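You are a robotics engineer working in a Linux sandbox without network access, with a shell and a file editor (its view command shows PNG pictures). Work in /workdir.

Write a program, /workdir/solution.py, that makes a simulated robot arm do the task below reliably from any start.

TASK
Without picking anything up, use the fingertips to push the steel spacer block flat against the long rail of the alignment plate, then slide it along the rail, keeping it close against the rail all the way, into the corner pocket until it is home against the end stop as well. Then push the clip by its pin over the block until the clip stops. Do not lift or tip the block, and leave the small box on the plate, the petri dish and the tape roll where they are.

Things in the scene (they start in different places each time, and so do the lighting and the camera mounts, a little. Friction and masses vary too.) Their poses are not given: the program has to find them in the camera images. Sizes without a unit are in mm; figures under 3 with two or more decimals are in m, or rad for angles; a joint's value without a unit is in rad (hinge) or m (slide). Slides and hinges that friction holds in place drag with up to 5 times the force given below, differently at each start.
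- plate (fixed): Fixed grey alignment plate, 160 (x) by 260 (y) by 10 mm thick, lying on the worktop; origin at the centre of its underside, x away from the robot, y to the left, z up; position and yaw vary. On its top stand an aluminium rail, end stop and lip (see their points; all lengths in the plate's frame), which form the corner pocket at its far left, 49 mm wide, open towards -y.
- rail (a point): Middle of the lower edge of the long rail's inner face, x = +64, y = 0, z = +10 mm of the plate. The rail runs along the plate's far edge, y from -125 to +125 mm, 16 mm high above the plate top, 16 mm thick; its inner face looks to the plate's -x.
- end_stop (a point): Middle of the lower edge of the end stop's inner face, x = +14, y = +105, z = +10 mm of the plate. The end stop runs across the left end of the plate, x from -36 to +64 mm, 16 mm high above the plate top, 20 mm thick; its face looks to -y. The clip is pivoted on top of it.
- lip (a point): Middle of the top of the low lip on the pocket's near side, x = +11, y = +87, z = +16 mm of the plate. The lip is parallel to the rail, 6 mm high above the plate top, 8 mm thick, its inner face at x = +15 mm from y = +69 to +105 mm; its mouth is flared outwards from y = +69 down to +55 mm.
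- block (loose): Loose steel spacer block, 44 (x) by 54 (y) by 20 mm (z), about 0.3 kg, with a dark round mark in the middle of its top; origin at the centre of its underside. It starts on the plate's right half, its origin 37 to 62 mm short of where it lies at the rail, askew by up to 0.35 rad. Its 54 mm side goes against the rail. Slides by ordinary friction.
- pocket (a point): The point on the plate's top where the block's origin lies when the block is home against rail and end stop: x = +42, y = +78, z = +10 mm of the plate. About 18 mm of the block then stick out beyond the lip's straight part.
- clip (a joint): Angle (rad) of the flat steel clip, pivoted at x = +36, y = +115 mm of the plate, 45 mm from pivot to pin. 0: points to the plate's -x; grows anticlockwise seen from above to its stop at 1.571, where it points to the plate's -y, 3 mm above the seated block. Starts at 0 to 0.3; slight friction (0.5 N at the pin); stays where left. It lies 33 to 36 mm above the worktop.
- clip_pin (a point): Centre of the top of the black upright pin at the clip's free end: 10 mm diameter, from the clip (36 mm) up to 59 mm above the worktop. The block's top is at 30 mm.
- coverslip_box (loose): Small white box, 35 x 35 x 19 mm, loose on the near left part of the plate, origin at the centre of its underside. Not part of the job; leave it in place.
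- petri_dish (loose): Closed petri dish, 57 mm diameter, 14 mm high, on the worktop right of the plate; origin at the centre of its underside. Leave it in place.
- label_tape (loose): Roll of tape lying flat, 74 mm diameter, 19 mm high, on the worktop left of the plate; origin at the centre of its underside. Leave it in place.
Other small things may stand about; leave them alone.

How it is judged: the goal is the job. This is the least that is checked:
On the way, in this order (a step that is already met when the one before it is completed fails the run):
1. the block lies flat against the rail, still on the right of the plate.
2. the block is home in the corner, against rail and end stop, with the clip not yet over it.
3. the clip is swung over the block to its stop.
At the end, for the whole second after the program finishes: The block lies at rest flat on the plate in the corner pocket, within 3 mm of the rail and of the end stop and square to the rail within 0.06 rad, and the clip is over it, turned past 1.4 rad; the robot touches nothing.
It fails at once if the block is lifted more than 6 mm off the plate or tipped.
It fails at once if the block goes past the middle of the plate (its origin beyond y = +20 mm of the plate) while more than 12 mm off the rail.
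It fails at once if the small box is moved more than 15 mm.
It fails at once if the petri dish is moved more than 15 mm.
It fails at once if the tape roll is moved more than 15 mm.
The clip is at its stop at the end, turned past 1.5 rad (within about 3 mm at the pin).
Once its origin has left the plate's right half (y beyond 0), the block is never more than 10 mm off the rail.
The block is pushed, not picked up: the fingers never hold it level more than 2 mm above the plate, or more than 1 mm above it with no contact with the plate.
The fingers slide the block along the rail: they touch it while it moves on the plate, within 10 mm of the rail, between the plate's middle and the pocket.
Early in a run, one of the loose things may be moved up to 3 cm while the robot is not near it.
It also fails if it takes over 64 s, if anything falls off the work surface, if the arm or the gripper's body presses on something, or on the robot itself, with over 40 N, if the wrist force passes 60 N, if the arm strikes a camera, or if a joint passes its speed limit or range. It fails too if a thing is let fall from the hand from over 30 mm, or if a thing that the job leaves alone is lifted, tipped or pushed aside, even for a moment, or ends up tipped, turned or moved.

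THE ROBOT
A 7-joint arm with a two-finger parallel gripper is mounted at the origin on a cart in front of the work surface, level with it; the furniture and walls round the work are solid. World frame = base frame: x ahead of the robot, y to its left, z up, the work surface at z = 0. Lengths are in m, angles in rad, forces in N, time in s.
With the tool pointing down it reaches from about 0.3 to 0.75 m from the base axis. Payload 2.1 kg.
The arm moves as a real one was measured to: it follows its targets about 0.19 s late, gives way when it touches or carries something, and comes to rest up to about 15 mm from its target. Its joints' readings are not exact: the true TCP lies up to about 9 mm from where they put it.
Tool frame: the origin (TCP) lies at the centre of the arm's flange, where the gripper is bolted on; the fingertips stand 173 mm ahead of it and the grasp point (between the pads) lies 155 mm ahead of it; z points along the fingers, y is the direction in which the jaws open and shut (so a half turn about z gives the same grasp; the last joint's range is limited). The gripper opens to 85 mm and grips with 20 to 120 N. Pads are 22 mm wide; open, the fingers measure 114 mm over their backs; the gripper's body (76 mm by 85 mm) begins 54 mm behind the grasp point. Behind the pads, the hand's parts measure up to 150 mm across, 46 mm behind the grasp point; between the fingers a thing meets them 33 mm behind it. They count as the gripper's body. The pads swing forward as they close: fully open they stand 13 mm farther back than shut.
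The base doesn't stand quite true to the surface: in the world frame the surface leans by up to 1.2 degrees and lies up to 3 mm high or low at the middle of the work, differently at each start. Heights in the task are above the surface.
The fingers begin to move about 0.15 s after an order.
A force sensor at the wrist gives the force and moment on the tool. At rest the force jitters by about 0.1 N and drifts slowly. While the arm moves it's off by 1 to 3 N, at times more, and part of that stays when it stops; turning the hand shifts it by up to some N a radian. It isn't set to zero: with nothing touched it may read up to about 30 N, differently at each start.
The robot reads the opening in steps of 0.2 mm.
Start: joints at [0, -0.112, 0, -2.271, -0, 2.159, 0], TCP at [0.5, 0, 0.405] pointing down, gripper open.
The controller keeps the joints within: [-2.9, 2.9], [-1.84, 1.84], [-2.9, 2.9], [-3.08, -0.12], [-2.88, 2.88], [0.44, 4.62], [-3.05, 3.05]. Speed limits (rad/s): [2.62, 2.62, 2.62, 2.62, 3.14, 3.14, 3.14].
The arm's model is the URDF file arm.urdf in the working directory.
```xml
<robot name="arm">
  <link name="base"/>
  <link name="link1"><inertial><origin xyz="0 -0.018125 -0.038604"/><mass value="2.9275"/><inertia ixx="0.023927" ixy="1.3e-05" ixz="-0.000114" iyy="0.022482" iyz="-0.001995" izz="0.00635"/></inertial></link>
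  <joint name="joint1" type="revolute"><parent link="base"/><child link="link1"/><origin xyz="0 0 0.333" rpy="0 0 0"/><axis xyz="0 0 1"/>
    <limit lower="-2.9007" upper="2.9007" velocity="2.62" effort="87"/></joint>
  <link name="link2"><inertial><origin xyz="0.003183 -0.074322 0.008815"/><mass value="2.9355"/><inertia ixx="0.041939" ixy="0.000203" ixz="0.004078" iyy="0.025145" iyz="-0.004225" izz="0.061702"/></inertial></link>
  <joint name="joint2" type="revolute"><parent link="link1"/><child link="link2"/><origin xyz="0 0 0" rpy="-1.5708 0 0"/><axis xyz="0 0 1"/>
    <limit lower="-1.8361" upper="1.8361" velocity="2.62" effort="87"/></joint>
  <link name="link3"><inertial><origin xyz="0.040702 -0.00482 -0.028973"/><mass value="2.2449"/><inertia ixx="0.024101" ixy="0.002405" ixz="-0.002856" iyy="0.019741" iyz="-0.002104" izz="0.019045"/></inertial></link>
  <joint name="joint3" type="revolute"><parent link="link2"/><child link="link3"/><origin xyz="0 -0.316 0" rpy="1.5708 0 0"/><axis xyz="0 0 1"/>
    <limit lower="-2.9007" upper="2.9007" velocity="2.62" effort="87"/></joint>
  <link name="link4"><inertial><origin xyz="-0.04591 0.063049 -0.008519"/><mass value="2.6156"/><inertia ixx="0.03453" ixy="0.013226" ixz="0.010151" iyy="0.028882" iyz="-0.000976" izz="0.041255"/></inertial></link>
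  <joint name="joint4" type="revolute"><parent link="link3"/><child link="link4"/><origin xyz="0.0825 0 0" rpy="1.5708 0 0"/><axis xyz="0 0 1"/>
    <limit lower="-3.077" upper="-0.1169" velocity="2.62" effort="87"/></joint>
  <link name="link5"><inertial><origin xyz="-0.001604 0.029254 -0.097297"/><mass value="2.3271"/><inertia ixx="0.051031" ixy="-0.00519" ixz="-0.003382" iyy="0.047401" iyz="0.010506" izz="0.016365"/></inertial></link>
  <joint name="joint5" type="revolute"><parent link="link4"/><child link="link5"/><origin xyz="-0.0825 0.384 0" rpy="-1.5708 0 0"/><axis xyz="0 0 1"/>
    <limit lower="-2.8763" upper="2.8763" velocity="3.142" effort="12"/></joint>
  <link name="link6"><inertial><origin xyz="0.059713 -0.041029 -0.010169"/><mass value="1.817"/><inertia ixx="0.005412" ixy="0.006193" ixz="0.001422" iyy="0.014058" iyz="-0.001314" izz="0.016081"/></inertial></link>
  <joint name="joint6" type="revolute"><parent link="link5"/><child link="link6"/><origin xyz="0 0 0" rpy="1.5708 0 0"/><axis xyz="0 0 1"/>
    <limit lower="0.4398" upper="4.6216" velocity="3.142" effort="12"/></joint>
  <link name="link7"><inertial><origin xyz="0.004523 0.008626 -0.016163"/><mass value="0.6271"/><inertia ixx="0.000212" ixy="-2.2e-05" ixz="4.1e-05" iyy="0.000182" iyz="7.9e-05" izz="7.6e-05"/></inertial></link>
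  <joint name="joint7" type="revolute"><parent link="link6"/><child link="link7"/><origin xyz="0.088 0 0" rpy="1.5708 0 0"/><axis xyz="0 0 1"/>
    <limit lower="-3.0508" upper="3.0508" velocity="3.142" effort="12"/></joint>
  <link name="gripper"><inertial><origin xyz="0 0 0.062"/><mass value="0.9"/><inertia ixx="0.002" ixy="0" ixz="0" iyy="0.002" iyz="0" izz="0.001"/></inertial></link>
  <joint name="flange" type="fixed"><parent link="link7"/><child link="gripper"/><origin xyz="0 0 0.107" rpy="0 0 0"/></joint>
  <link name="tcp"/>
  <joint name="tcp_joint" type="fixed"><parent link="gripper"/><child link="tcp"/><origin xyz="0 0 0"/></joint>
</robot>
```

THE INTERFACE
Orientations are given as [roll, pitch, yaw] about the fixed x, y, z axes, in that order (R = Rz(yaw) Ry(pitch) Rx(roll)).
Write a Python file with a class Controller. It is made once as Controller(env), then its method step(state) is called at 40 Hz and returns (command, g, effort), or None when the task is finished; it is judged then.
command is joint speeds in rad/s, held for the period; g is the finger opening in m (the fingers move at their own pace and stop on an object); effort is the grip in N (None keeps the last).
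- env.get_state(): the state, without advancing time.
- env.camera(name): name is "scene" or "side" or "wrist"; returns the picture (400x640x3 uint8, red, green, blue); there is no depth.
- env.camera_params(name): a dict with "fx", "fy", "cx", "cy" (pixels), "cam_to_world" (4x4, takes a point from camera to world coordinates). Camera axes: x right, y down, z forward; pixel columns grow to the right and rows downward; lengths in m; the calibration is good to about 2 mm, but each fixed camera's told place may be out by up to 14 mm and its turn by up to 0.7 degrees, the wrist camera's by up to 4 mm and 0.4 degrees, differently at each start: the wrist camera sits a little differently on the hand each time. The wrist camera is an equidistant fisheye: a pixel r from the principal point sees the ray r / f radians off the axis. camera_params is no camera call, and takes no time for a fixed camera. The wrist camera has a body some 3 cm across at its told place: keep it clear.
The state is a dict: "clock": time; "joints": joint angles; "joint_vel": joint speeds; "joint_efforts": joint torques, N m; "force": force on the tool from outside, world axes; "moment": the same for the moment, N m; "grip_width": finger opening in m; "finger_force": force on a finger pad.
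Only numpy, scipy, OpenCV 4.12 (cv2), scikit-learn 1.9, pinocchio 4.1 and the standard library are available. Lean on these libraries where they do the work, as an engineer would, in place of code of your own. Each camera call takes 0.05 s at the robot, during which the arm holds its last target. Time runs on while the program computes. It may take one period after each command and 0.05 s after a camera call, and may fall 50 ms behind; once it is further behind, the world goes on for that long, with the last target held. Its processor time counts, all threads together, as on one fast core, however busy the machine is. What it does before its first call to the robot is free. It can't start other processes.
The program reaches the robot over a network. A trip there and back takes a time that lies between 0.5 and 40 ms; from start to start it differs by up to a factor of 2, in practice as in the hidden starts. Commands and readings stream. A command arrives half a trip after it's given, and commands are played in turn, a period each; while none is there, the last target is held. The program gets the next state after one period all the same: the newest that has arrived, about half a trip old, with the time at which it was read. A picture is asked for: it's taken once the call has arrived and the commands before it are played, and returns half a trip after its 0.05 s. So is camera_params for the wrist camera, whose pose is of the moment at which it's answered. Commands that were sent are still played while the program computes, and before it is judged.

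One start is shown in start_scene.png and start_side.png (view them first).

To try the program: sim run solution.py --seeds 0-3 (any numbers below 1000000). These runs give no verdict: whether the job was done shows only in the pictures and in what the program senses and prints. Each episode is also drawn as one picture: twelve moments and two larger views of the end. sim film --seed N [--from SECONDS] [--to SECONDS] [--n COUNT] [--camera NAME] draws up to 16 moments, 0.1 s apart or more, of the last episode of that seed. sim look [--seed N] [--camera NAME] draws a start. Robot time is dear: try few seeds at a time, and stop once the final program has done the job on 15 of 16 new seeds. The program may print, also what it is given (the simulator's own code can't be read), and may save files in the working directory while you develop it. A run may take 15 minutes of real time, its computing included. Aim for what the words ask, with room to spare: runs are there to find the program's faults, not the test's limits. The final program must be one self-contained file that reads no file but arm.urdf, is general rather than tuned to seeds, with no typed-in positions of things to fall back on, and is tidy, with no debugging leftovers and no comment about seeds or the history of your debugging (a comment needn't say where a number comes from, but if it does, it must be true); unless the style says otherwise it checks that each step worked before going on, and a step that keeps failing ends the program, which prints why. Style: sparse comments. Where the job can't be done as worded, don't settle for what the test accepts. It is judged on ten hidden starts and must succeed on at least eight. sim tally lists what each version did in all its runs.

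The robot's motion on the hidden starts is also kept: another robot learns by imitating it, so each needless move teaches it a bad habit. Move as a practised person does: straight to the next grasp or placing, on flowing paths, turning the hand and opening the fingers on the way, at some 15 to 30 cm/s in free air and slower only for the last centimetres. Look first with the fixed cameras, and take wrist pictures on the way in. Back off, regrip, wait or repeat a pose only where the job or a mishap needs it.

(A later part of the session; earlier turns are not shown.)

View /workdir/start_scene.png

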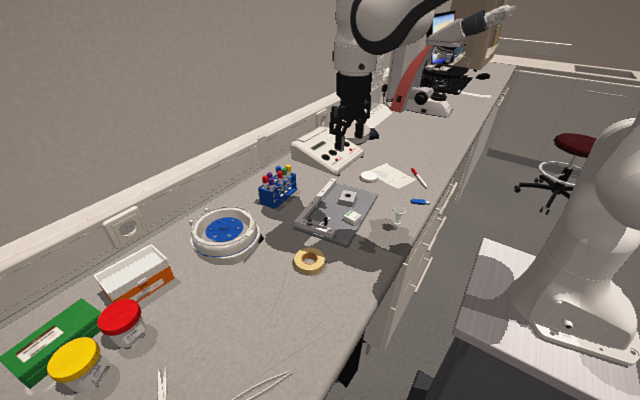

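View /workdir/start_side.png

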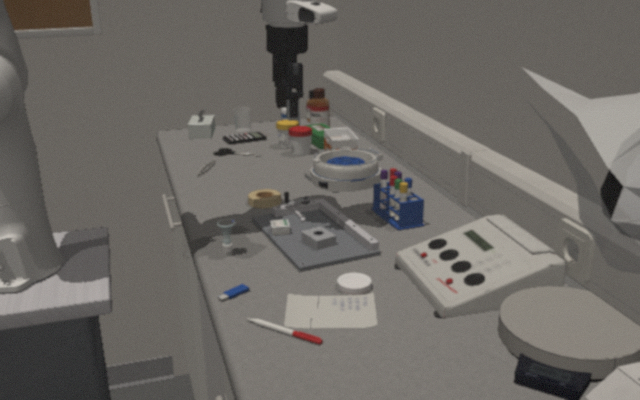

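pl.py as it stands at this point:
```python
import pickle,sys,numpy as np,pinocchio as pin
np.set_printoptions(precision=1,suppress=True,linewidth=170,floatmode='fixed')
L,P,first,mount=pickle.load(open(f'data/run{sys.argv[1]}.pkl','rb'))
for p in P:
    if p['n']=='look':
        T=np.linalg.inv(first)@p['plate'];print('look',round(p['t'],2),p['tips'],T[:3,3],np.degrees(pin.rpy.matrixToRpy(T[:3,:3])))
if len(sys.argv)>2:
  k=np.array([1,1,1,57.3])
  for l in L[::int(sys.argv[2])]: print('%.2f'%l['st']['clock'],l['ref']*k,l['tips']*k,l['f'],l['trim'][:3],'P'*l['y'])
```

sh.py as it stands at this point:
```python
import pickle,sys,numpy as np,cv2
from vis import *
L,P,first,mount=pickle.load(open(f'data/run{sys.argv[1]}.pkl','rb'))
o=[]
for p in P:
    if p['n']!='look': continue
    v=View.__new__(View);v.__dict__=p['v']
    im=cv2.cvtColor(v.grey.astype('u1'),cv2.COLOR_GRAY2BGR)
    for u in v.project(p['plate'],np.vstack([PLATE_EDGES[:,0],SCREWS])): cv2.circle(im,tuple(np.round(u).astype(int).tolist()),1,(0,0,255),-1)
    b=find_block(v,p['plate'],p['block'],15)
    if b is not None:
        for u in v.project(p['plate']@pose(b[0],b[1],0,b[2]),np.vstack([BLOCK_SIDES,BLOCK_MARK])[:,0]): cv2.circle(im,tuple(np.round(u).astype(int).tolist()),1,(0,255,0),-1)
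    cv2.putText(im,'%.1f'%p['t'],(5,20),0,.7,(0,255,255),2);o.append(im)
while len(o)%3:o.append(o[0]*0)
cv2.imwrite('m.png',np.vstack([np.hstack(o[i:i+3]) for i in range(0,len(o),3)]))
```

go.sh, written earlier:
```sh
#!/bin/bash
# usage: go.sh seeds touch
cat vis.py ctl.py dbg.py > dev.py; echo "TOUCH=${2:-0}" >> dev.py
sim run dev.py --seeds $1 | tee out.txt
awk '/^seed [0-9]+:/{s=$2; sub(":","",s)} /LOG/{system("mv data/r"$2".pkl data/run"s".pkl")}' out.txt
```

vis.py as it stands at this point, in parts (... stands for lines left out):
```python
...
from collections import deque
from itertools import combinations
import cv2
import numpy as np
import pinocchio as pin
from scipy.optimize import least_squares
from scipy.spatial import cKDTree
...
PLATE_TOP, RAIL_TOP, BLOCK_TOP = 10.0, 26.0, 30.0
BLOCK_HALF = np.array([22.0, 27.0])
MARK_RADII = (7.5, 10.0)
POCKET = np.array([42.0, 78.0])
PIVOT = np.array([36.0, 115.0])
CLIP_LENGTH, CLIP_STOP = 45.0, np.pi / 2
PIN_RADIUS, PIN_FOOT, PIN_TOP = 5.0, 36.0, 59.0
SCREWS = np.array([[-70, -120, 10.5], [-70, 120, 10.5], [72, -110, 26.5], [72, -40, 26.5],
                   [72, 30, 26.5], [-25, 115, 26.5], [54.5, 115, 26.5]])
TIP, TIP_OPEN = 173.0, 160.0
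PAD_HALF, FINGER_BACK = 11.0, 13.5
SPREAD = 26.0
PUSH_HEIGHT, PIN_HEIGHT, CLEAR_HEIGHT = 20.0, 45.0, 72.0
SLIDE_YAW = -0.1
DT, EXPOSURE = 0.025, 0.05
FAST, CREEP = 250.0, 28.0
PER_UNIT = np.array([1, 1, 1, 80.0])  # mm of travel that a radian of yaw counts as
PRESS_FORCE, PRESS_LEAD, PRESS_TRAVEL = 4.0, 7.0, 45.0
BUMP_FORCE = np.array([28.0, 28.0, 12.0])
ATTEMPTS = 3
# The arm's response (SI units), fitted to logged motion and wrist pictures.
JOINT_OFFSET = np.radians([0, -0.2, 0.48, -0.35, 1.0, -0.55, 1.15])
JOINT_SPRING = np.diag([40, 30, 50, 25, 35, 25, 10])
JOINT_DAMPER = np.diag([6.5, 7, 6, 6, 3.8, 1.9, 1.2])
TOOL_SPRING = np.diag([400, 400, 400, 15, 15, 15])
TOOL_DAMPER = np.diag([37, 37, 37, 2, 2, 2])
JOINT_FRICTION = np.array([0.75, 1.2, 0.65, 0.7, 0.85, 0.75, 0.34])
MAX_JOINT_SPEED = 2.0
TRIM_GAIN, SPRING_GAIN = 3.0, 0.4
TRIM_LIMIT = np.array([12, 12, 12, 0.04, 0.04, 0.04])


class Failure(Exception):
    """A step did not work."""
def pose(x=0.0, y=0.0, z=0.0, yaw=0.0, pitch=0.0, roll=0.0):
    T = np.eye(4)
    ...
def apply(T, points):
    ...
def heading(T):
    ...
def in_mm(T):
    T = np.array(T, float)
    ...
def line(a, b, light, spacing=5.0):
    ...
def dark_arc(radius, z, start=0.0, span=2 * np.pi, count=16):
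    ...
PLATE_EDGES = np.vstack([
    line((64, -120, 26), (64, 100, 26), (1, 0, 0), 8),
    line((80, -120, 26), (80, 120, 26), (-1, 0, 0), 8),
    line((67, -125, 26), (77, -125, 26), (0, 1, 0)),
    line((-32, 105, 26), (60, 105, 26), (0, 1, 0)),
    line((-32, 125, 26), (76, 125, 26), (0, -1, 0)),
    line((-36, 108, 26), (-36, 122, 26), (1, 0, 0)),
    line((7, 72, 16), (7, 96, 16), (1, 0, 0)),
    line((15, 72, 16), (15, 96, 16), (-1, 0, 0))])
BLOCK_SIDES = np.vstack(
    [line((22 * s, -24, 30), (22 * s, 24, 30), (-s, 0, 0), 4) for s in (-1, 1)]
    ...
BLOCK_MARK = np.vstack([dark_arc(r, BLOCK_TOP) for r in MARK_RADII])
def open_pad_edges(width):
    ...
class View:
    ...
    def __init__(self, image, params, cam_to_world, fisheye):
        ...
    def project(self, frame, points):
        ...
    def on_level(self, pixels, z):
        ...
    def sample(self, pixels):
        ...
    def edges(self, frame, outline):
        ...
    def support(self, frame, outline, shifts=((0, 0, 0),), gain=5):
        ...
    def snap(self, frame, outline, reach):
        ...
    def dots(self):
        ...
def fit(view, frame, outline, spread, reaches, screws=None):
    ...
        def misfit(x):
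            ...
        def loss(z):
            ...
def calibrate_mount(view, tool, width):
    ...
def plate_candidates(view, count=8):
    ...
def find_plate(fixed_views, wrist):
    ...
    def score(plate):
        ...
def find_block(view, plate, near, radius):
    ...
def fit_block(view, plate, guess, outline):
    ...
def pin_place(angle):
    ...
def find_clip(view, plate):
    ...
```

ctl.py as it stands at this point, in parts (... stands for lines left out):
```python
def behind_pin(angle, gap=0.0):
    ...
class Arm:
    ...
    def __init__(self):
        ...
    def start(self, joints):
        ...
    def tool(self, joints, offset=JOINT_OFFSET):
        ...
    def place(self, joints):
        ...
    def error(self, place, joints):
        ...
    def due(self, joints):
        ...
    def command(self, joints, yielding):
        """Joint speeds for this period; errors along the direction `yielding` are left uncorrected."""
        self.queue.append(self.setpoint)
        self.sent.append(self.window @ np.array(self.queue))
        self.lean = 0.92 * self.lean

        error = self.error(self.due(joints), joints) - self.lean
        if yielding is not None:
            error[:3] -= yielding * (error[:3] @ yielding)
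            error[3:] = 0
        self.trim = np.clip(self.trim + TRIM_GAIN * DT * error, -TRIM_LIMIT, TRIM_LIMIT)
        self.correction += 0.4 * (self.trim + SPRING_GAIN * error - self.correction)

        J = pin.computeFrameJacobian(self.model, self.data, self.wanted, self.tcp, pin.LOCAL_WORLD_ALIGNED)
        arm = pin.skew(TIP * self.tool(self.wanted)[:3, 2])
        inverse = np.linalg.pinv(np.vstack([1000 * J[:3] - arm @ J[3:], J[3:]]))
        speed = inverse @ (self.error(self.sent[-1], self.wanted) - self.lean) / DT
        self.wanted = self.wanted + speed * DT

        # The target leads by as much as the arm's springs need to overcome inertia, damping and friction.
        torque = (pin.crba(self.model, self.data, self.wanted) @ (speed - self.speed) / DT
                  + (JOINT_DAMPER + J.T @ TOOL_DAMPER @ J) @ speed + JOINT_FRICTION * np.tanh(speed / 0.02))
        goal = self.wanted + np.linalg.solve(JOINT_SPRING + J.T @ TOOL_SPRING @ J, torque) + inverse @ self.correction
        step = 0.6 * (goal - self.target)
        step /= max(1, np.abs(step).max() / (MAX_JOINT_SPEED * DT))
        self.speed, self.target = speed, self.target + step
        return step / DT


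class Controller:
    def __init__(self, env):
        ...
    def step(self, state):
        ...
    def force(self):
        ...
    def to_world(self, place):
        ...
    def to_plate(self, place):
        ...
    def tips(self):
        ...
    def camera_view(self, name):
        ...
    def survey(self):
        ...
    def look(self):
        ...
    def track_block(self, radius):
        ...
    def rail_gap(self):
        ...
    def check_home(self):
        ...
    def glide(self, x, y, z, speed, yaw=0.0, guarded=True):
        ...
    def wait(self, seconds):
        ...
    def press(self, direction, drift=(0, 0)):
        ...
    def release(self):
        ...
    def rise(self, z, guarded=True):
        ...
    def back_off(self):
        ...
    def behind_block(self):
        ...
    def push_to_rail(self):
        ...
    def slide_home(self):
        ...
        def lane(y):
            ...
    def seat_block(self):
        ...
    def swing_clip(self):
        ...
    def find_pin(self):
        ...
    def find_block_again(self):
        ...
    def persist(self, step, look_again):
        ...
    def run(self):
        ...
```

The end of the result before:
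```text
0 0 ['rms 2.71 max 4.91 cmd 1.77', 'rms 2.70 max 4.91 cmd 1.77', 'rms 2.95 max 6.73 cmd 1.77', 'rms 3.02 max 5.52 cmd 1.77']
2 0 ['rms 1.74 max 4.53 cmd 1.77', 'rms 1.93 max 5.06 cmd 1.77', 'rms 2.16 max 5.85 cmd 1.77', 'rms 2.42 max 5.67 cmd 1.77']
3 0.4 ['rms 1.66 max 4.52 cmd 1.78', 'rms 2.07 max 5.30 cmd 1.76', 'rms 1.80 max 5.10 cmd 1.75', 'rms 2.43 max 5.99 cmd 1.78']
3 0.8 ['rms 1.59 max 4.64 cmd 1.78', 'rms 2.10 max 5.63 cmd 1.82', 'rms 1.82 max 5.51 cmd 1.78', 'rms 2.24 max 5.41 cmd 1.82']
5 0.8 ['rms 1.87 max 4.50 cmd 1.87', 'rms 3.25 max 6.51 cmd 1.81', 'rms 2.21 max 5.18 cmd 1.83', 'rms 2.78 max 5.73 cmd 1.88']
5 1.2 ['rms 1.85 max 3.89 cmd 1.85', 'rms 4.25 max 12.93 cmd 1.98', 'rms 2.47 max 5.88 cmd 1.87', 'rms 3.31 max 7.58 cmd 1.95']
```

```bash
cd /workdir; python3 - <<'E'
s=open('vis.py').read()
s=s.replace("MAX_JOINT_SPEED = 2.0","JOINT_BIAS = np.array([-0.3, 0, -0.45, -0.5, 0, -0.15, 0])\nROTOR_INERTIA = np.diag([0.3, 0.1, 0.1, 0.1, 0.04, 0.06, 0.04])\nMAX_JOINT_SPEED = 2.0")
open('vis.py','w').write(s)
s=open('ctl.py').read()
s=s.replace('''        torque = (pin.crba(self.model, self.data, self.wanted) @ (speed - self.speed) / DT
                  + (JOINT_DAMPER + J.T @ TOOL_DAMPER @ J) @ speed + JOINT_FRICTION * np.tanh(speed / 0.02))
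''','''        torque = ((pin.crba(self.model, self.data, self.wanted) + ROTOR_INERTIA) @ (speed - self.speed) / DT
                  + (JOINT_DAMPER + J.T @ TOOL_DAMPER @ J) @ speed
                  + JOINT_FRICTION * np.tanh(speed / 0.015) + JOINT_BIAS)
''')
open('ctl.py','w').write(s)
E
python3 loc.py; ./go.sh 0 1;python3 pl.py 0 4
```

```text
0 0 ['rms 0.93 max 2.52 cmd 1.72', 'rms 0.93 max 2.52 cmd 1.72', 'rms 1.52 max 3.09 cmd 1.72', 'rms 1.61 max 3.31 cmd 1.72']
2 0 ['rms 1.19 max 3.00 cmd 1.72', 'rms 1.26 max 3.11 cmd 1.72', 'rms 1.68 max 3.81 cmd 1.71', 'rms 1.97 max 5.01 cmd 1.73']
3 0.4 ['rms 1.25 max 3.10 cmd 1.73', 'rms 1.45 max 3.46 cmd 1.72', 'rms 1.28 max 3.30 cmd 1.70', 'rms 1.95 max 5.23 cmd 1.74']
3 0.8 ['rms 1.16 max 2.66 cmd 1.73', 'rms 1.57 max 3.73 cmd 1.77', 'rms 1.24 max 3.28 cmd 1.70', 'rms 1.83 max 4.55 cmd 1.76']
5 0.8 ['rms 1.44 max 3.46 cmd 1.79', 'rms 2.17 max 3.89 cmd 1.78', 'rms 1.54 max 3.95 cmd 1.78', 'rms 2.25 max 4.48 cmd 1.79']
5 1.2 ['rms 1.60 max 3.51 cmd 1.78', 'rms 3.00 max 8.19 cmd 1.86', 'rms 1.78 max 4.45 cmd 1.74', 'rms 2.68 max 6.37 cmd 1.85']
seed 0: ran (14.98 s, 0.57 s of it while the program computed)
  peaks (forces smoothed over 0.04 s; joint_speed as a share of its limit): {'wrist_N': 7.15, 'joint_speed': 0.63}
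  printed:
    [  4.32 -59.6    0.14] 0.10999999999999999
    rail [  8.29 -61.39  20.91  -0.  ] [ 42.25 -60.48  -0.24] 3.4333
    seat_block, attempt 1: the block stopped -0.3 mm off the rail, -0.24 rad askew
    rail [  8.8  -58.25  19.78  -0.  ] [ 42.34 -60.78  -0.12] 6.3333
    seat_block, attempt 2: the block stopped -0.3 mm off the rail, -0.12 rad askew
    rail [  8.53 -61.57  19.69   0.  ] [ 42.01 -59.62  -0.12] 9.2083
    seat_block, attempt 3: the block stopped -0.0 mm off the rail, -0.12 rad askew
    Stopped: seat_block failed 3 times
    touch [[14.8, 0.2], [14.7, 4.0], [14.7, 4.4], [14.7, 4.3], [14.7, 4.4], [14.7, 4.7], [14.7, 4.9]]
    [-26.04 -50.93  14.73   1.01]
    LOG 2200129126
seed 0 drawn, picture: /workdir/pics/film_10_0.png
1 run
look 1.31 [-41.2 -36.6 120.5  -0.1] [ 0.3  0.1 -2.3] [ 0.1 -0.1  0.2]
look 1.72 [-43.2 -59.0  63.5  -0.0] [ 0.8  1.1 -0.9] [ 0.1 -0.1  0.0]
look 3.43 [  8.3 -61.4  20.9  -0.0] [ 0.8  1.3 -0.6] [ 0.3 -0.2  0.1]
look 4.64 [  6.5 -60.4 103.4   0.0] [ 0.5  0.7 -0.5] [ 0.2 -0.2  0.0]
look 4.93 [  6.2 -60.2 103.1   0.0] [ 0.3  0.8 -1.3] [ 0.2 -0.3  0.0]
look 5.2 [ -0.4 -60.0  68.5   0.0] [ 0.5  0.9 -0.3] [ 0.1 -0.3  0.0]
look 6.33 [  8.8 -58.3  19.8  -0.0] [ 0.5  1.2 -0.4] [ 0.2 -0.3 -0.0]
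look 7.54 [  5.5 -57.9 104.8  -0.0] [ 0.5  0.7 -0.6] [ 0.2 -0.3  0.0]
look 7.78 [  5.2 -57.7 104.2  -0.0] [ 0.4  0.7 -1.3] [ 0.2 -0.3  0.0]
look 8.07 [ -1.7 -61.3  64.2   0.0] [ 0.6  0.9 -0.3] [ 0.1 -0.3  0.0]
look 9.21 [  8.5 -61.6  19.7   0.0] [ 0.7  1.1 -0.2] [ 0.2 -0.2  0.0]
look 11.78 [-25.8 -50.6  18.7   1.0] [ 1.3  2.0 -0.9] [ 0.1 -0.2 -0.1]
look 13.37 [-26.0 -50.9  14.7   1.0] [ 1.4  2.1 -0.8] [ 0.2 -0.2 -0.2]
0.00 [-38.2  12.0 231.0 -15.8] [-38.2  12.0 231.1 -15.8] [0.0 0.0 0.0] [0.0 0.0 0.0] 
0.66 [-38.3  11.0 228.6 -15.6] [-38.2  12.0 231.1 -15.8] [-0.1  0.0 -0.0] [-0.0 -0.0  0.0] 
0.76 [-38.6   6.1 217.2 -14.5] [-38.1  11.0 229.9 -15.7] [-1.1  0.2  1.7] [-0.0  0.1 -0.0] 
0.86 [-39.0  -2.6 196.8 -12.7] [-37.6   6.8 221.1 -14.9] [ 0.1 -0.5  1.9] [-0.3  0.2 -0.1] 
0.96 [-39.6 -12.4 174.0 -10.5] [-38.0  -1.8 200.8 -13.1] [-1.9 -0.1  0.5] [-0.6  0.4 -0.2] 
1.06 [-40.1 -22.1 151.2  -8.4] [-39.3 -12.0 175.7 -11.0] [-0.6  1.4 -0.3] [-0.8  0.5 -0.3] 
1.16 [-40.6 -31.9 128.4  -6.3] [-40.4 -22.1 151.8  -8.8] [-0.3  0.6 -0.4] [-0.8  0.5 -0.4] 
1.26 [-41.2 -41.6 105.6  -4.2] [-40.9 -32.0 129.1  -6.6] [-1.8  0.9 -0.3] [-0.7  0.6 -0.6] 
1.54 [-41.9 -51.0  85.5  -2.3] [-45.0 -54.4  74.6  -2.0] [-2.2  1.0 -1.7] [-0.6  2.1  3.0] 
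1.64 [-42.3 -58.1  65.9  -0.8] [-45.4 -56.5  67.0  -1.3] [-1.9  0.6  0.3] [0.2 3.5 7.1] 
1.86 [-42.8 -62.0  50.5  -0.0] [-37.9 -59.7  60.3   0.3] [-1.8 -0.1 -0.2] [0.2 3.4 7.5] 
1.96 [-42.6 -62.2  39.9   0.1] [-37.0 -58.9  57.2   0.5] [-1.8  0.3  0.0] [-1.3  2.5  7.5] 
2.06 [-42.4 -61.9  30.6   0.1] [-36.8 -59.1  52.5   0.4] [-1.7  1.0  0.7] [-2.8  1.1  5.9] 
2.16 [-41.7 -61.4  23.6   0.0] [-38.1 -60.1  43.8   0.2] [-2.6  1.1 -0.0] [-4.1  0.0  3.3] 
2.26 [-39.4 -61.2  20.4   0.0] [-39.9 -61.1  32.7  -0.0] [-1.5  0.8  0.4] [-4.9 -0.5  1.1] 
2.36 [-34.8 -61.2  20.0   0.0] [-41.5 -61.0  23.3  -0.2] [-2.4  1.3 -1.0] [-5.1 -0.6  0.1] 
2.46 [-28.5 -61.2  20.0   0.0] [-41.5 -61.0  18.2  -0.3] [-2.6  0.9 -1.0] [-4.1 -0.5  0.3] 
2.56 [-21.7 -61.2  20.0   0.0] [-35.7 -62.4  17.0  -0.3] [-2.5  0.7  0.1] [-3.0  0.0  1.1] 
2.66 [-14.7 -61.2  20.0   0.0] [-27.8 -63.1  17.5  -0.3] [-2.4  0.8 -0.6] [-2.2  0.8  2.0] 
2.76 [ -7.8 -61.2  20.0   0.0] [-19.7 -62.7  18.6  -0.2] [-2.1  1.0 -1.6] [-1.8  1.5  2.5] 
2.86 [ -1.0 -61.2  20.0   0.0] [-11.8 -62.0  19.9  -0.1] [-2.7  0.3 -0.4] [-1.8  1.8  2.7] P
2.96 [  4.8 -61.2  20.0   0.0] [ -4.2 -61.4  20.7  -0.1] [-2.6  0.9 -0.2] [-1.8  1.9  2.5] P
3.06 [  8.7 -61.2  20.0   0.0] [  2.1 -61.0  20.9  -0.1] [-2.2  0.7  0.5] [-1.8  1.9  2.3] P
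3.16 [ 11.6 -61.2  20.0   0.0] [  6.2 -61.1  21.0  -0.1] [-2.8  0.8 -0.3] [-1.8  1.9  2.0] P
3.26 [ 14.4 -61.2  20.0   0.0] [  8.4 -61.4  20.9  -0.0] [-4.8  0.7  3.2] [-1.8  1.9  1.7] P
3.36 [ 17.2 -61.2  20.0   0.0] [  8.4 -61.3  21.0  -0.1] [-6.3  0.2  2.1] [-1.8  2.0  1.4] P
3.52 [ 19.7 -61.3  19.9  -0.1] [  8.3 -61.3  21.0  -0.2] [-8.2  0.1  2.8] [-1.8  2.0  1.1] P
3.62 [ 18.6 -61.3  19.9  -0.1] [  8.3 -61.3  21.0  -0.2] [-8.6 -0.1  2.7] [-1.8  2.0  0.8] P
3.72 [ 10.8 -61.3  19.9  -0.1] [  8.0 -61.4  20.9  -0.2] [-3.3  0.6  0.4] [-1.8  2.1  0.5] P
3.82 [  4.4 -61.3  20.0  -0.1] [  6.3 -61.5  20.7  -0.2] [-0.6  0.5  0.0] [-1.7  2.2  0.2] 
3.92 [  3.3 -61.3  23.3  -0.1] [  1.0 -60.8  19.9  -0.2] [-2.6  0.8 -1.1] [-1.3  2.2  0.2] 
4.02 [  3.3 -61.3  34.6  -0.1] [ -0.1 -60.5  21.1  -0.2] [-2.2  1.6 -1.0] [-0.2  2.3  0.4] 
4.12 [  3.3 -61.3  51.8  -0.1] [  0.9 -60.5  29.4  -0.2] [-1.8 -0.2 -1.7] [0.6 2.3 0.4] 
4.22 [  3.3 -61.3  70.1  -0.1] [  1.5 -60.0  46.0  -0.2] [-2.0 -0.5  0.2] [1.3 2.1 0.4] 
4.32 [  3.3 -61.3  87.3  -0.1] [  2.3 -59.7  65.7  -0.1] [-2.0  0.8 -0.1] [1.8 1.8 0.4] 
4.42 [  3.3 -61.3  98.6  -0.1] [  4.1 -60.0  84.9  -0.0] [-3.0  1.5  0.7] [1.9 1.4 0.4] 
4.52 [  3.3 -61.3 101.9  -0.1] [  5.6 -60.6  99.1   0.0] [-1.7  0.7  0.7] [1.4 1.0 0.4] 
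4.62 [  3.3 -61.3 102.0  -0.1] [  6.1 -60.7 103.6   0.0] [-2.2  0.5  0.6] [0.7 0.6 0.2] 
4.83 [  3.6 -60.9 100.5   0.0] [  6.3 -60.3 102.9   0.1] [-2.2  0.7 -0.3] [-0.0  0.2 -0.2] 
4.93 [  2.7 -60.9  92.2   0.0] [  6.2 -60.2 103.1   0.1] [-1.4  1.1  0.9] [-0.7 -0.1 -0.5] 
5.10 [  0.6 -60.9  73.9   0.0] [  2.6 -59.9  86.6   0.1] [-3.1  1.2 -0.8] [-0.9 -0.5 -0.4] 
5.20 [ -1.2 -61.0  55.4   0.0] [ -0.4 -60.0  68.5   0.0] [-2.2 -0.6 -1.0] [-0.8 -0.8 -0.5] 
5.36 [ -1.9 -60.8  43.1   0.0] [ -2.4 -60.8  45.0  -0.1] [-2.3  1.0 -0.8] [-0.5 -0.8  0.9] 
5.46 [ -2.8 -60.3  33.6   0.0] [ -2.1 -61.2  38.6  -0.1] [-2.5  0.6 -0.2] [-0.5 -0.7  1.3] 
5.56 [ -3.8 -59.3  26.1   0.0] [ -1.5 -61.6  34.8  -0.1] [-1.5  0.6  0.9] [-0.8 -0.5  1.3] 
5.66 [ -3.3 -58.6  21.4   0.0] [ -2.6 -61.4  29.6  -0.1] [-1.6  0.8  0.3] [-1.2 -0.1  1.4] 
5.76 [ -0.1 -58.5  20.1   0.0] [ -3.8 -61.1  24.2  -0.0] [-2.2  0.1 -0.2] [-1.4  0.4  1.1] P
5.86 [  4.7 -58.4  20.0   0.0] [ -2.5 -60.5  21.2   0.0] [-2.6  0.5 -0.5] [-1.6  1.0  0.9] P
5.96 [  8.7 -58.4  20.0   0.0] [  2.4 -59.7  20.4  -0.0] [-1.6  0.8  0.0] [-1.7  1.5  0.7] P
6.06 [ 11.6 -58.4  20.0   0.0] [  7.2 -58.6  19.8  -0.0] [-1.5  0.8 -0.1] [-1.7  1.7  0.7] P
6.16 [ 14.4 -58.4  20.0   0.0] [  8.7 -58.0  19.5  -0.0] [-4.6  0.8  1.4] [-1.7  1.6  0.8] P
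6.26 [ 17.2 -58.4  20.0   0.0] [  8.7 -58.0  19.6  -0.1] [-5.8 -0.1  0.7] [-1.7  1.5  1.0] P
6.42 [ 19.9 -58.7  20.1   0.1] [  8.8 -58.2  19.8  -0.0] [-7.9  0.2  1.7] [-1.6  1.3  1.1] P
6.52 [ 18.8 -58.7  20.1   0.1] [  8.8 -58.2  19.9  -0.0] [-8.3  0.1  2.0] [-1.6  1.2  1.1] P
6.62 [ 11.2 -58.7  20.1   0.1] [  8.5 -58.3  19.8  -0.0] [-2.9  0.7 -0.4] [-1.6  1.0  1.2] P
6.72 [  4.9 -58.7  20.3   0.1] [  7.0 -58.5  20.1  -0.1] [-1.1  0.1  0.4] [-1.4  1.0  1.3] 
6.82 [  3.8 -58.7  23.5   0.1] [  2.0 -58.3  20.4  -0.0] [-2.6  0.5 -0.6] [-1.1  0.9  1.4] 
6.92 [  3.8 -58.7  34.7   0.1] [  1.2 -58.2  22.5  -0.0] [-3.0  1.3 -0.7] [-0.2  1.0  1.5] 
7.02 [  3.8 -58.7  52.0   0.1] [  2.4 -58.4  31.2  -0.0] [-2.3  0.6 -1.2] [0.3 1.0 1.5] 
7.12 [  3.8 -58.7  70.2   0.1] [  2.9 -58.0  47.8  -0.0] [-2.2  1.6  0.2] [0.7 0.9 1.5] 
7.22 [  3.8 -58.7  87.4   0.1] [  3.1 -57.7  67.1  -0.0] [-2.4  1.7 -0.4] [1.0 0.7 1.5] 
7.32 [  3.8 -58.7  98.6   0.1] [  4.0 -58.0  85.9   0.0] [-1.3  1.2  0.6] [1.1 0.5 1.6] 
7.42 [  3.8 -58.7 101.9   0.1] [  5.2 -58.4  99.9   0.0] [-2.6  1.2  1.6] [0.8 0.3 1.6] 
7.52 [  3.8 -58.7 102.0   0.1] [  5.6 -58.4 104.6   0.0] [-1.7  0.7  0.8] [0.3 0.1 1.1] 
7.68 [  3.5 -58.3 100.9  -0.0] [  5.3 -57.8 104.3  -0.0] [-2.0  0.8 -0.2] [-0.1 -0.2  0.4] 
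7.78 [  2.6 -58.8  92.4   0.0] [  5.2 -57.7 104.2  -0.0] [-1.5  1.1  0.4] [-0.5 -0.4 -0.2] 
7.95 [  0.1 -60.1  74.0   0.0] [  2.3 -58.7  87.2  -0.0] [-2.3  1.4  1.0] [-0.7 -0.6 -0.2] 
8.05 [ -3.3 -61.8  57.1   0.0] [ -0.7 -60.4  69.8   0.0] [-2.1  1.6 -1.0] [-0.6 -0.7 -0.2] 
8.21 [ -6.9 -63.9  44.7  -0.0] [ -5.8 -64.7  45.7   0.1] [-3.2  1.7 -0.7] [-0.6 -0.3  0.8] 
8.31 [ -8.0 -64.5  35.8  -0.0] [ -8.0 -66.5  40.2   0.1] [-2.4  0.3 -0.3] [-0.7  0.2  1.3] 
8.41 [ -5.9 -63.2  28.5  -0.0] [ -8.3 -67.0  37.0   0.1] [-2.8  0.5  0.4] [-0.8  1.0  1.2] 
8.51 [ -2.5 -61.6  22.9  -0.0] [ -6.6 -65.7  32.3   0.2] [-2.4  1.5  0.1] [-1.0  1.6  1.3] 
8.61 [  0.9 -60.8  20.4  -0.0] [ -3.6 -62.8  26.3   0.2] [-2.4 -0.0 -1.1] [-1.2  1.8  1.1] P
8.71 [  4.6 -60.7  20.0   0.0] [ -0.7 -60.6  21.9   0.2] [-2.3  0.3  0.0] [-1.2  1.8  0.9] P
8.81 [  8.0 -60.7  20.0   0.0] [  3.1 -60.4  20.2   0.2] [-1.9  0.8 -0.6] [-1.2  1.7  0.8] P
8.91 [ 10.9 -60.7  20.0   0.0] [  6.6 -61.1  19.7   0.2] [-2.3  0.3 -0.0] [-1.2  1.7  0.8] P
9.01 [ 13.7 -60.7  20.0   0.0] [  8.6 -61.5  19.4   0.1] [-4.4  0.5  2.3] [-1.2  1.9  0.9] P
9.11 [ 16.5 -60.7  20.0   0.0] [  8.6 -61.5  19.5   0.1] [-6.2  0.6  2.2] [-1.3  2.2  1.1] P
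9.21 [ 19.2 -60.8  20.1   0.0] [  8.5 -61.6  19.7   0.0] [-7.2  0.2  1.8] [-1.4  2.4  1.2] P
9.38 [ 19.6 -60.8  20.1   0.0] [  8.5 -61.5  19.8  -0.0] [-7.9  0.2  2.4] [-1.4  2.6  1.3] P
9.47 [ 13.2 -60.8  20.1   0.0] [  8.4 -61.5  19.8  -0.0] [-5.8  0.0  1.6] [-1.5  2.8  1.3] P
9.57 [  5.6 -60.8  20.1   0.0] [  7.6 -61.4  20.0  -0.0] [-0.9  0.4 -0.3] [-1.4  3.0  1.4] 
9.68 [  3.6 -60.8  22.0   0.0] [  2.9 -60.3  20.3   0.0] [-2.4  0.1  0.5] [-1.3  3.0  1.4] 
9.78 [  3.5 -60.8  31.1   0.0] [  0.6 -59.5  21.5   0.1] [-2.7  1.0 -1.1] [-0.4  2.9  1.5] 
9.88 [  3.5 -60.8  47.4   0.0] [  2.0 -59.8  28.3   0.1] [-2.4  1.1 -1.6] [0.2 2.7 1.5] 
9.97 [  3.5 -60.8  65.6   0.0] [  2.6 -59.5  43.2   0.0] [-3.4  2.0 -1.3] [0.7 2.4 1.5] 
10.07 [  3.5 -60.8  83.4   0.0] [  2.8 -59.2  62.3   0.0] [-1.9  2.0 -0.5] [1.0 2.1 1.5] 
10.18 [  3.5 -60.8  96.6   0.0] [  3.5 -59.5  81.4  -0.0] [-2.2  2.0  0.3] [1.2 1.7 1.5] 
10.28 [  3.5 -60.8 101.6   0.0] [  4.7 -60.1  97.2  -0.1] [-3.1  0.3  1.3] [1.0 1.3 1.5] 
10.38 [  3.5 -60.8 102.0   0.0] [  5.5 -60.3 104.2  -0.1] [-1.8  0.4  1.0] [0.6 1.1 1.2] 
10.47 [  3.4 -60.7 101.7   0.3] [  5.3 -60.3 104.3  -0.1] [-1.9  0.7 -0.1] [0.1 0.8 0.5] 
10.57 [  1.3 -60.0  98.7   4.5] [  5.1 -60.2 103.9   0.0] [-1.9  0.6  0.3] [-0.4  0.5 -0.1] 
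10.68 [ -4.2 -57.9  90.5  15.6] [  2.8 -59.9 101.5   2.9] [-1.5 -0.1  2.2] [-0.5  0.2 -0.6] 
10.78 [-11.7 -55.0  79.6  30.6] [ -2.7 -59.1  94.3  10.6] [-4.9 -0.3  1.2] [-0.5  0.3 -0.8] 
10.88 [-18.9 -52.3  68.5  45.0] [ -9.7 -57.8  84.4  20.8] [-5.6 -0.4 -0.1] [-0.0  0.7 -0.6] 
10.97 [-23.6 -50.5  57.7  54.5] [-15.9 -56.0  74.6  32.1] [-6.4 -0.8  0.2] [ 0.1  1.3 -0.6] 
11.07 [-24.9 -50.0  47.3  57.2] [-20.2 -53.7  65.3  44.1] [-7.6 -0.7 -0.9] [-0.3  2.0 -1.1] 
11.18 [-25.0 -50.0  37.2  57.3] [-22.0 -51.0  53.7  54.6] [-10.4   0.1  -0.2] [-1.1  2.3 -1.7] 
11.28 [-25.0 -50.0  28.1  57.3] [-23.2 -49.4  39.6  58.5] [-10.1  -1.6   0.6] [-1.7  2.0 -1.7] 
11.38 [-25.0 -50.0  23.1  57.3] [-24.2 -48.4  26.6  59.1] [-9.3 -2.6 -0.8] [-2.0  1.6 -1.7] 
11.47 [-25.0 -50.0  22.0  57.3] [-25.4 -47.7  18.4  59.0] [-9.0 -1.9 -2.4] [-1.8  1.0 -1.1] 
11.57 [-25.0 -50.0  22.0  57.3] [-25.9 -48.2  16.6  59.0] [-9.2 -1.8  0.1] [-1.4  0.5  0.4] 
11.68 [-25.0 -50.0  22.0  57.3] [-25.7 -48.9  17.1  58.8] [-9.3 -2.3  0.2] [-1.1  0.1  2.0] 
11.78 [-25.5 -51.0  22.6  57.5] [-25.8 -50.6  18.7  58.7] [-9.0 -2.1  0.1] [-0.9 -0.1  2.9] P
11.94 [-25.5 -51.0  22.4  57.5] [-24.8 -51.5  20.9  58.2] [-8.5 -1.8 -0.2] [-1.0 -0.0  2.9] P
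12.04 [-25.5 -51.0  21.8  57.5] [-24.5 -51.6  21.4  58.1] [-8.9 -1.9 -0.0] [-1.4  0.1  2.9] P
12.14 [-25.5 -51.0  20.8  57.5] [-24.5 -51.6  21.4  58.1] [-9.1 -1.8 -0.6] [-1.7  0.2  2.9] P
12.24 [-25.5 -51.0  19.6  57.5] [-24.5 -51.6  21.4  58.1] [-8.9 -1.7 -0.4] [-2.0  0.3  2.9] P
12.34 [-25.5 -51.0  18.4  57.5] [-24.7 -51.5  21.0  58.1] [-8.9 -1.6 -0.2] [-2.3  0.4  2.9] P
12.44 [-25.5 -51.0  17.2  57.5] [-25.2 -51.4  20.2  58.1] [-9.2 -1.3  0.1] [-2.5  0.5  2.9] P
12.54 [-25.5 -51.0  16.0  57.5] [-25.6 -51.2  19.2  58.0] [-8.8 -1.5  0.0] [-2.5  0.6  2.9] P
12.64 [-25.5 -51.0  14.8  57.5] [-25.7 -51.0  18.0  58.0] [-9.0 -1.6  0.2] [-2.4  0.6  2.9] P
12.74 [-25.5 -51.0  13.6  57.5] [-25.9 -50.9  16.7  58.0] [-9.0 -1.9  0.3] [-2.3  0.6  2.9] P
12.84 [-25.5 -51.0  12.4  57.5] [-26.0 -50.9  15.4  58.0] [-9.1 -1.7  0.2] [-2.2  0.6  2.9] P
12.94 [-25.5 -51.0  11.2  57.5] [-26.0 -50.9  14.7  58.0] [-10.6  -1.3   3.6] [-2.0  0.6  2.9] P
13.04 [-25.5 -51.0  10.0  57.5] [-26.0 -50.9  14.7  58.0] [-10.6  -1.1   5.3] [-1.9  0.6  2.9] P
13.14 [-25.5 -51.0   8.8  57.5] [-26.0 -50.9  14.7  58.0] [-10.5  -1.2   5.1] [-1.7  0.6  2.9] P
13.24 [-25.5 -51.0   7.6  57.5] [-26.0 -50.9  14.7  58.0] [-10.7  -1.1   4.6] [-1.5  0.6  2.9] P
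13.34 [-25.5 -51.0   6.4  57.5] [-26.0 -50.9  14.7  58.0] [-10.8  -0.9   5.2] [-1.4  0.6  2.9] P
13.50 [-25.5 -51.1   6.2  57.5] [-26.1 -50.9  14.7  58.0] [-10.9  -1.0   5.9] [-1.2  0.6  2.9] P
13.60 [-25.5 -51.1  12.5  57.5] [-26.0 -51.0  14.8  58.0] [-10.8  -1.0   4.2] [-1.0  0.6  2.9] P
```

```bash
cd /workdir; python3 sh.py 0; cat > t2.py <<'E'
import pickle,time,numpy as np,cProfile,pstats
from vis import *
import vis
np.set_printoptions(precision=2,suppress=True,linewidth=170)
m=pin.buildModelFromUrdf('arm.urdf');d=m.createData();f=m.getFrameId('tcp')
def fk(q): pin.framesForwardKinematics(m,d,q); return in_mm(d.oMf[f].homogeneous)
for s in range(6):
    L,P=pickle.load(open(f'data/s{s}.pkl','rb'));out=[]
    V=[View(p['im'],p['p'],in_mm(p['p']['cam_to_world']),p['n']=='wrist') for p in P]
    tool=fk(P[0]['st'][2]['joints']);vis.TIP_OPEN=160;mount=calibrate_mount(V[0],tool,85.4)
    print(s,(mount-np.linalg.inv(tool)@V[0].pose)[:3,3],end=' ')
    for k,w,z in((0,85.4,160),(5,24,172.5),(6,0,173)):
        vis.TIP_OPEN=z;o=open_pad_edges(w);V[k].pose=mount
        if k==6:o=o[o[:,0,0]==-11]
        T,sh=fit(V[k],np.eye(4),o,(4,4,4),(3,2,1.5));print(T[:3,3],round(sh,2),end=' ')
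    print()
L,P,first,mount=pickle.load(open(f'data/run0.pkl','rb'))
for p in P[3:]:
    v=View.__new__(View);v.__dict__=p['v']
    T,sh=fit(v,p['plate'],PLATE_EDGES,(9,9,9,.03,.03,.03),(3,1.5,1.5),SCREWS);tip=np.r_[p['tips'][:3],1];print(p['tips'],(np.linalg.inv(T)@p['plate']@tip)[:3],sh)
p=P[4];v.__dict__=p['v']
def job():
  for i in range(10): fit(v,p['old'],PLATE_EDGES,(3, 3, 3, 0.01, 0.005, 0.005), (8, 4, 1.5), SCREWS);find_block(v,p['plate'],p['block'],45)
cProfile.run('job()','prof');pstats.Stats('prof').sort_stats('cumtime').print_stats(14)
E
python3 t2.py
```

View /workdir/m.png

```text
0 [-0.77  1.3   5.07] [-0.02  0.01 -0.17] 0.74 [-0.98  0.46 -1.39] 0.6 [-0.35  0.31 -1.03] 0.87 
1 [-0.17 -2.78  0.34] [ 0.02 -0.    0.01] 0.79 [-1.13  0.28  0.05] 0.61 [ 1.31 -0.14 -1.92] 0.63 
2 [-1.77  0.28  3.25] [-0.04 -0.01 -0.16] 0.65 [-1.14  0.28 -1.68] 0.69 [-0.45  0.04 -1.07] 0.82 
3 [1.54 0.1  5.4 ] [ 0.   -0.   -0.01] 0.72 [-1.08  0.43 -1.32] 0.59 [-0.52  0.22 -1.02] 0.66 
4 [1.8  0.19 0.26] [-0.07  0.05 -0.19] 0.65 [-1.07  0.63 -2.28] 0.65 [-0.2   0.31 -1.07] 0.87 
5 [3.73 0.85 1.95] [-0.   -0.01 -0.02] 0.72 [-1.26  0.4   1.99] 0.7 [-0.49  0.12 -1.04] 0.92 
[-41.25 -36.62 120.46  -0.1 ] [-41.11 -36.35 120.7 ] 0.7580645161290323
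[-43.18 -58.96  63.52  -0.01] [-43.19 -58.8   63.71] 0.532258064516129
[  8.29 -61.39  20.91  -0.  ] [  8.28 -61.29  21.11] 0.5403225806451613
[  6.53 -60.39 103.4    0.  ] [  6.6  -60.44 103.34] 0.7903225806451613
[  6.19 -60.24 103.05   0.  ] [  6.19 -60.22 103.08] 0.7661290322580645
[ -0.36 -60.    68.47   0.  ] [ -0.31 -60.09  68.3 ] 0.6129032258064516
[  8.8  -58.25  19.78  -0.  ] [  8.79 -58.23  19.81] 0.5887096774193549
[  5.5  -57.9  104.84  -0.  ] [  5.5  -57.89 104.83] 0.8064516129032258
[  5.23 -57.75 104.21  -0.  ] [  5.31 -57.74 104.22] 0.7338709677419355
[ -1.72 -61.3   64.15   0.  ] [ -1.75 -61.28  64.19] 0.5725806451612904
[  8.53 -61.57  19.69   0.  ] [  8.53 -61.47  19.96] 0.5564516129032258
[-25.82 -50.57  18.71   1.02] [-25.98 -50.53  18.55] 0.20967741935483872
[-26.04 -50.93  14.73   1.01] [-26.   -50.94  14.16] 0.25
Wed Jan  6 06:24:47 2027    prof

         297204 function calls (296904 primitive calls) in 0.860 seconds

   Ordered by: cumulative time
   List reduced from 256 to 14 due to restriction <14>

   ncalls  tottime  percall  cumtime  percall filename:lineno(function)
        1    0.000    0.000    0.860    0.860 {built-in method builtins.exec}
        1    0.000    0.000    0.860    0.860 <string>:1(<module>)
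        1    0.000    0.000    0.860    0.860 /workdir/t2.py:22(job)
       20    0.007    0.000    0.657    0.033 /workdir/vis.py:189(fit)
       10    0.002    0.000    0.398    0.040 /workdir/vis.py:279(find_block)
```

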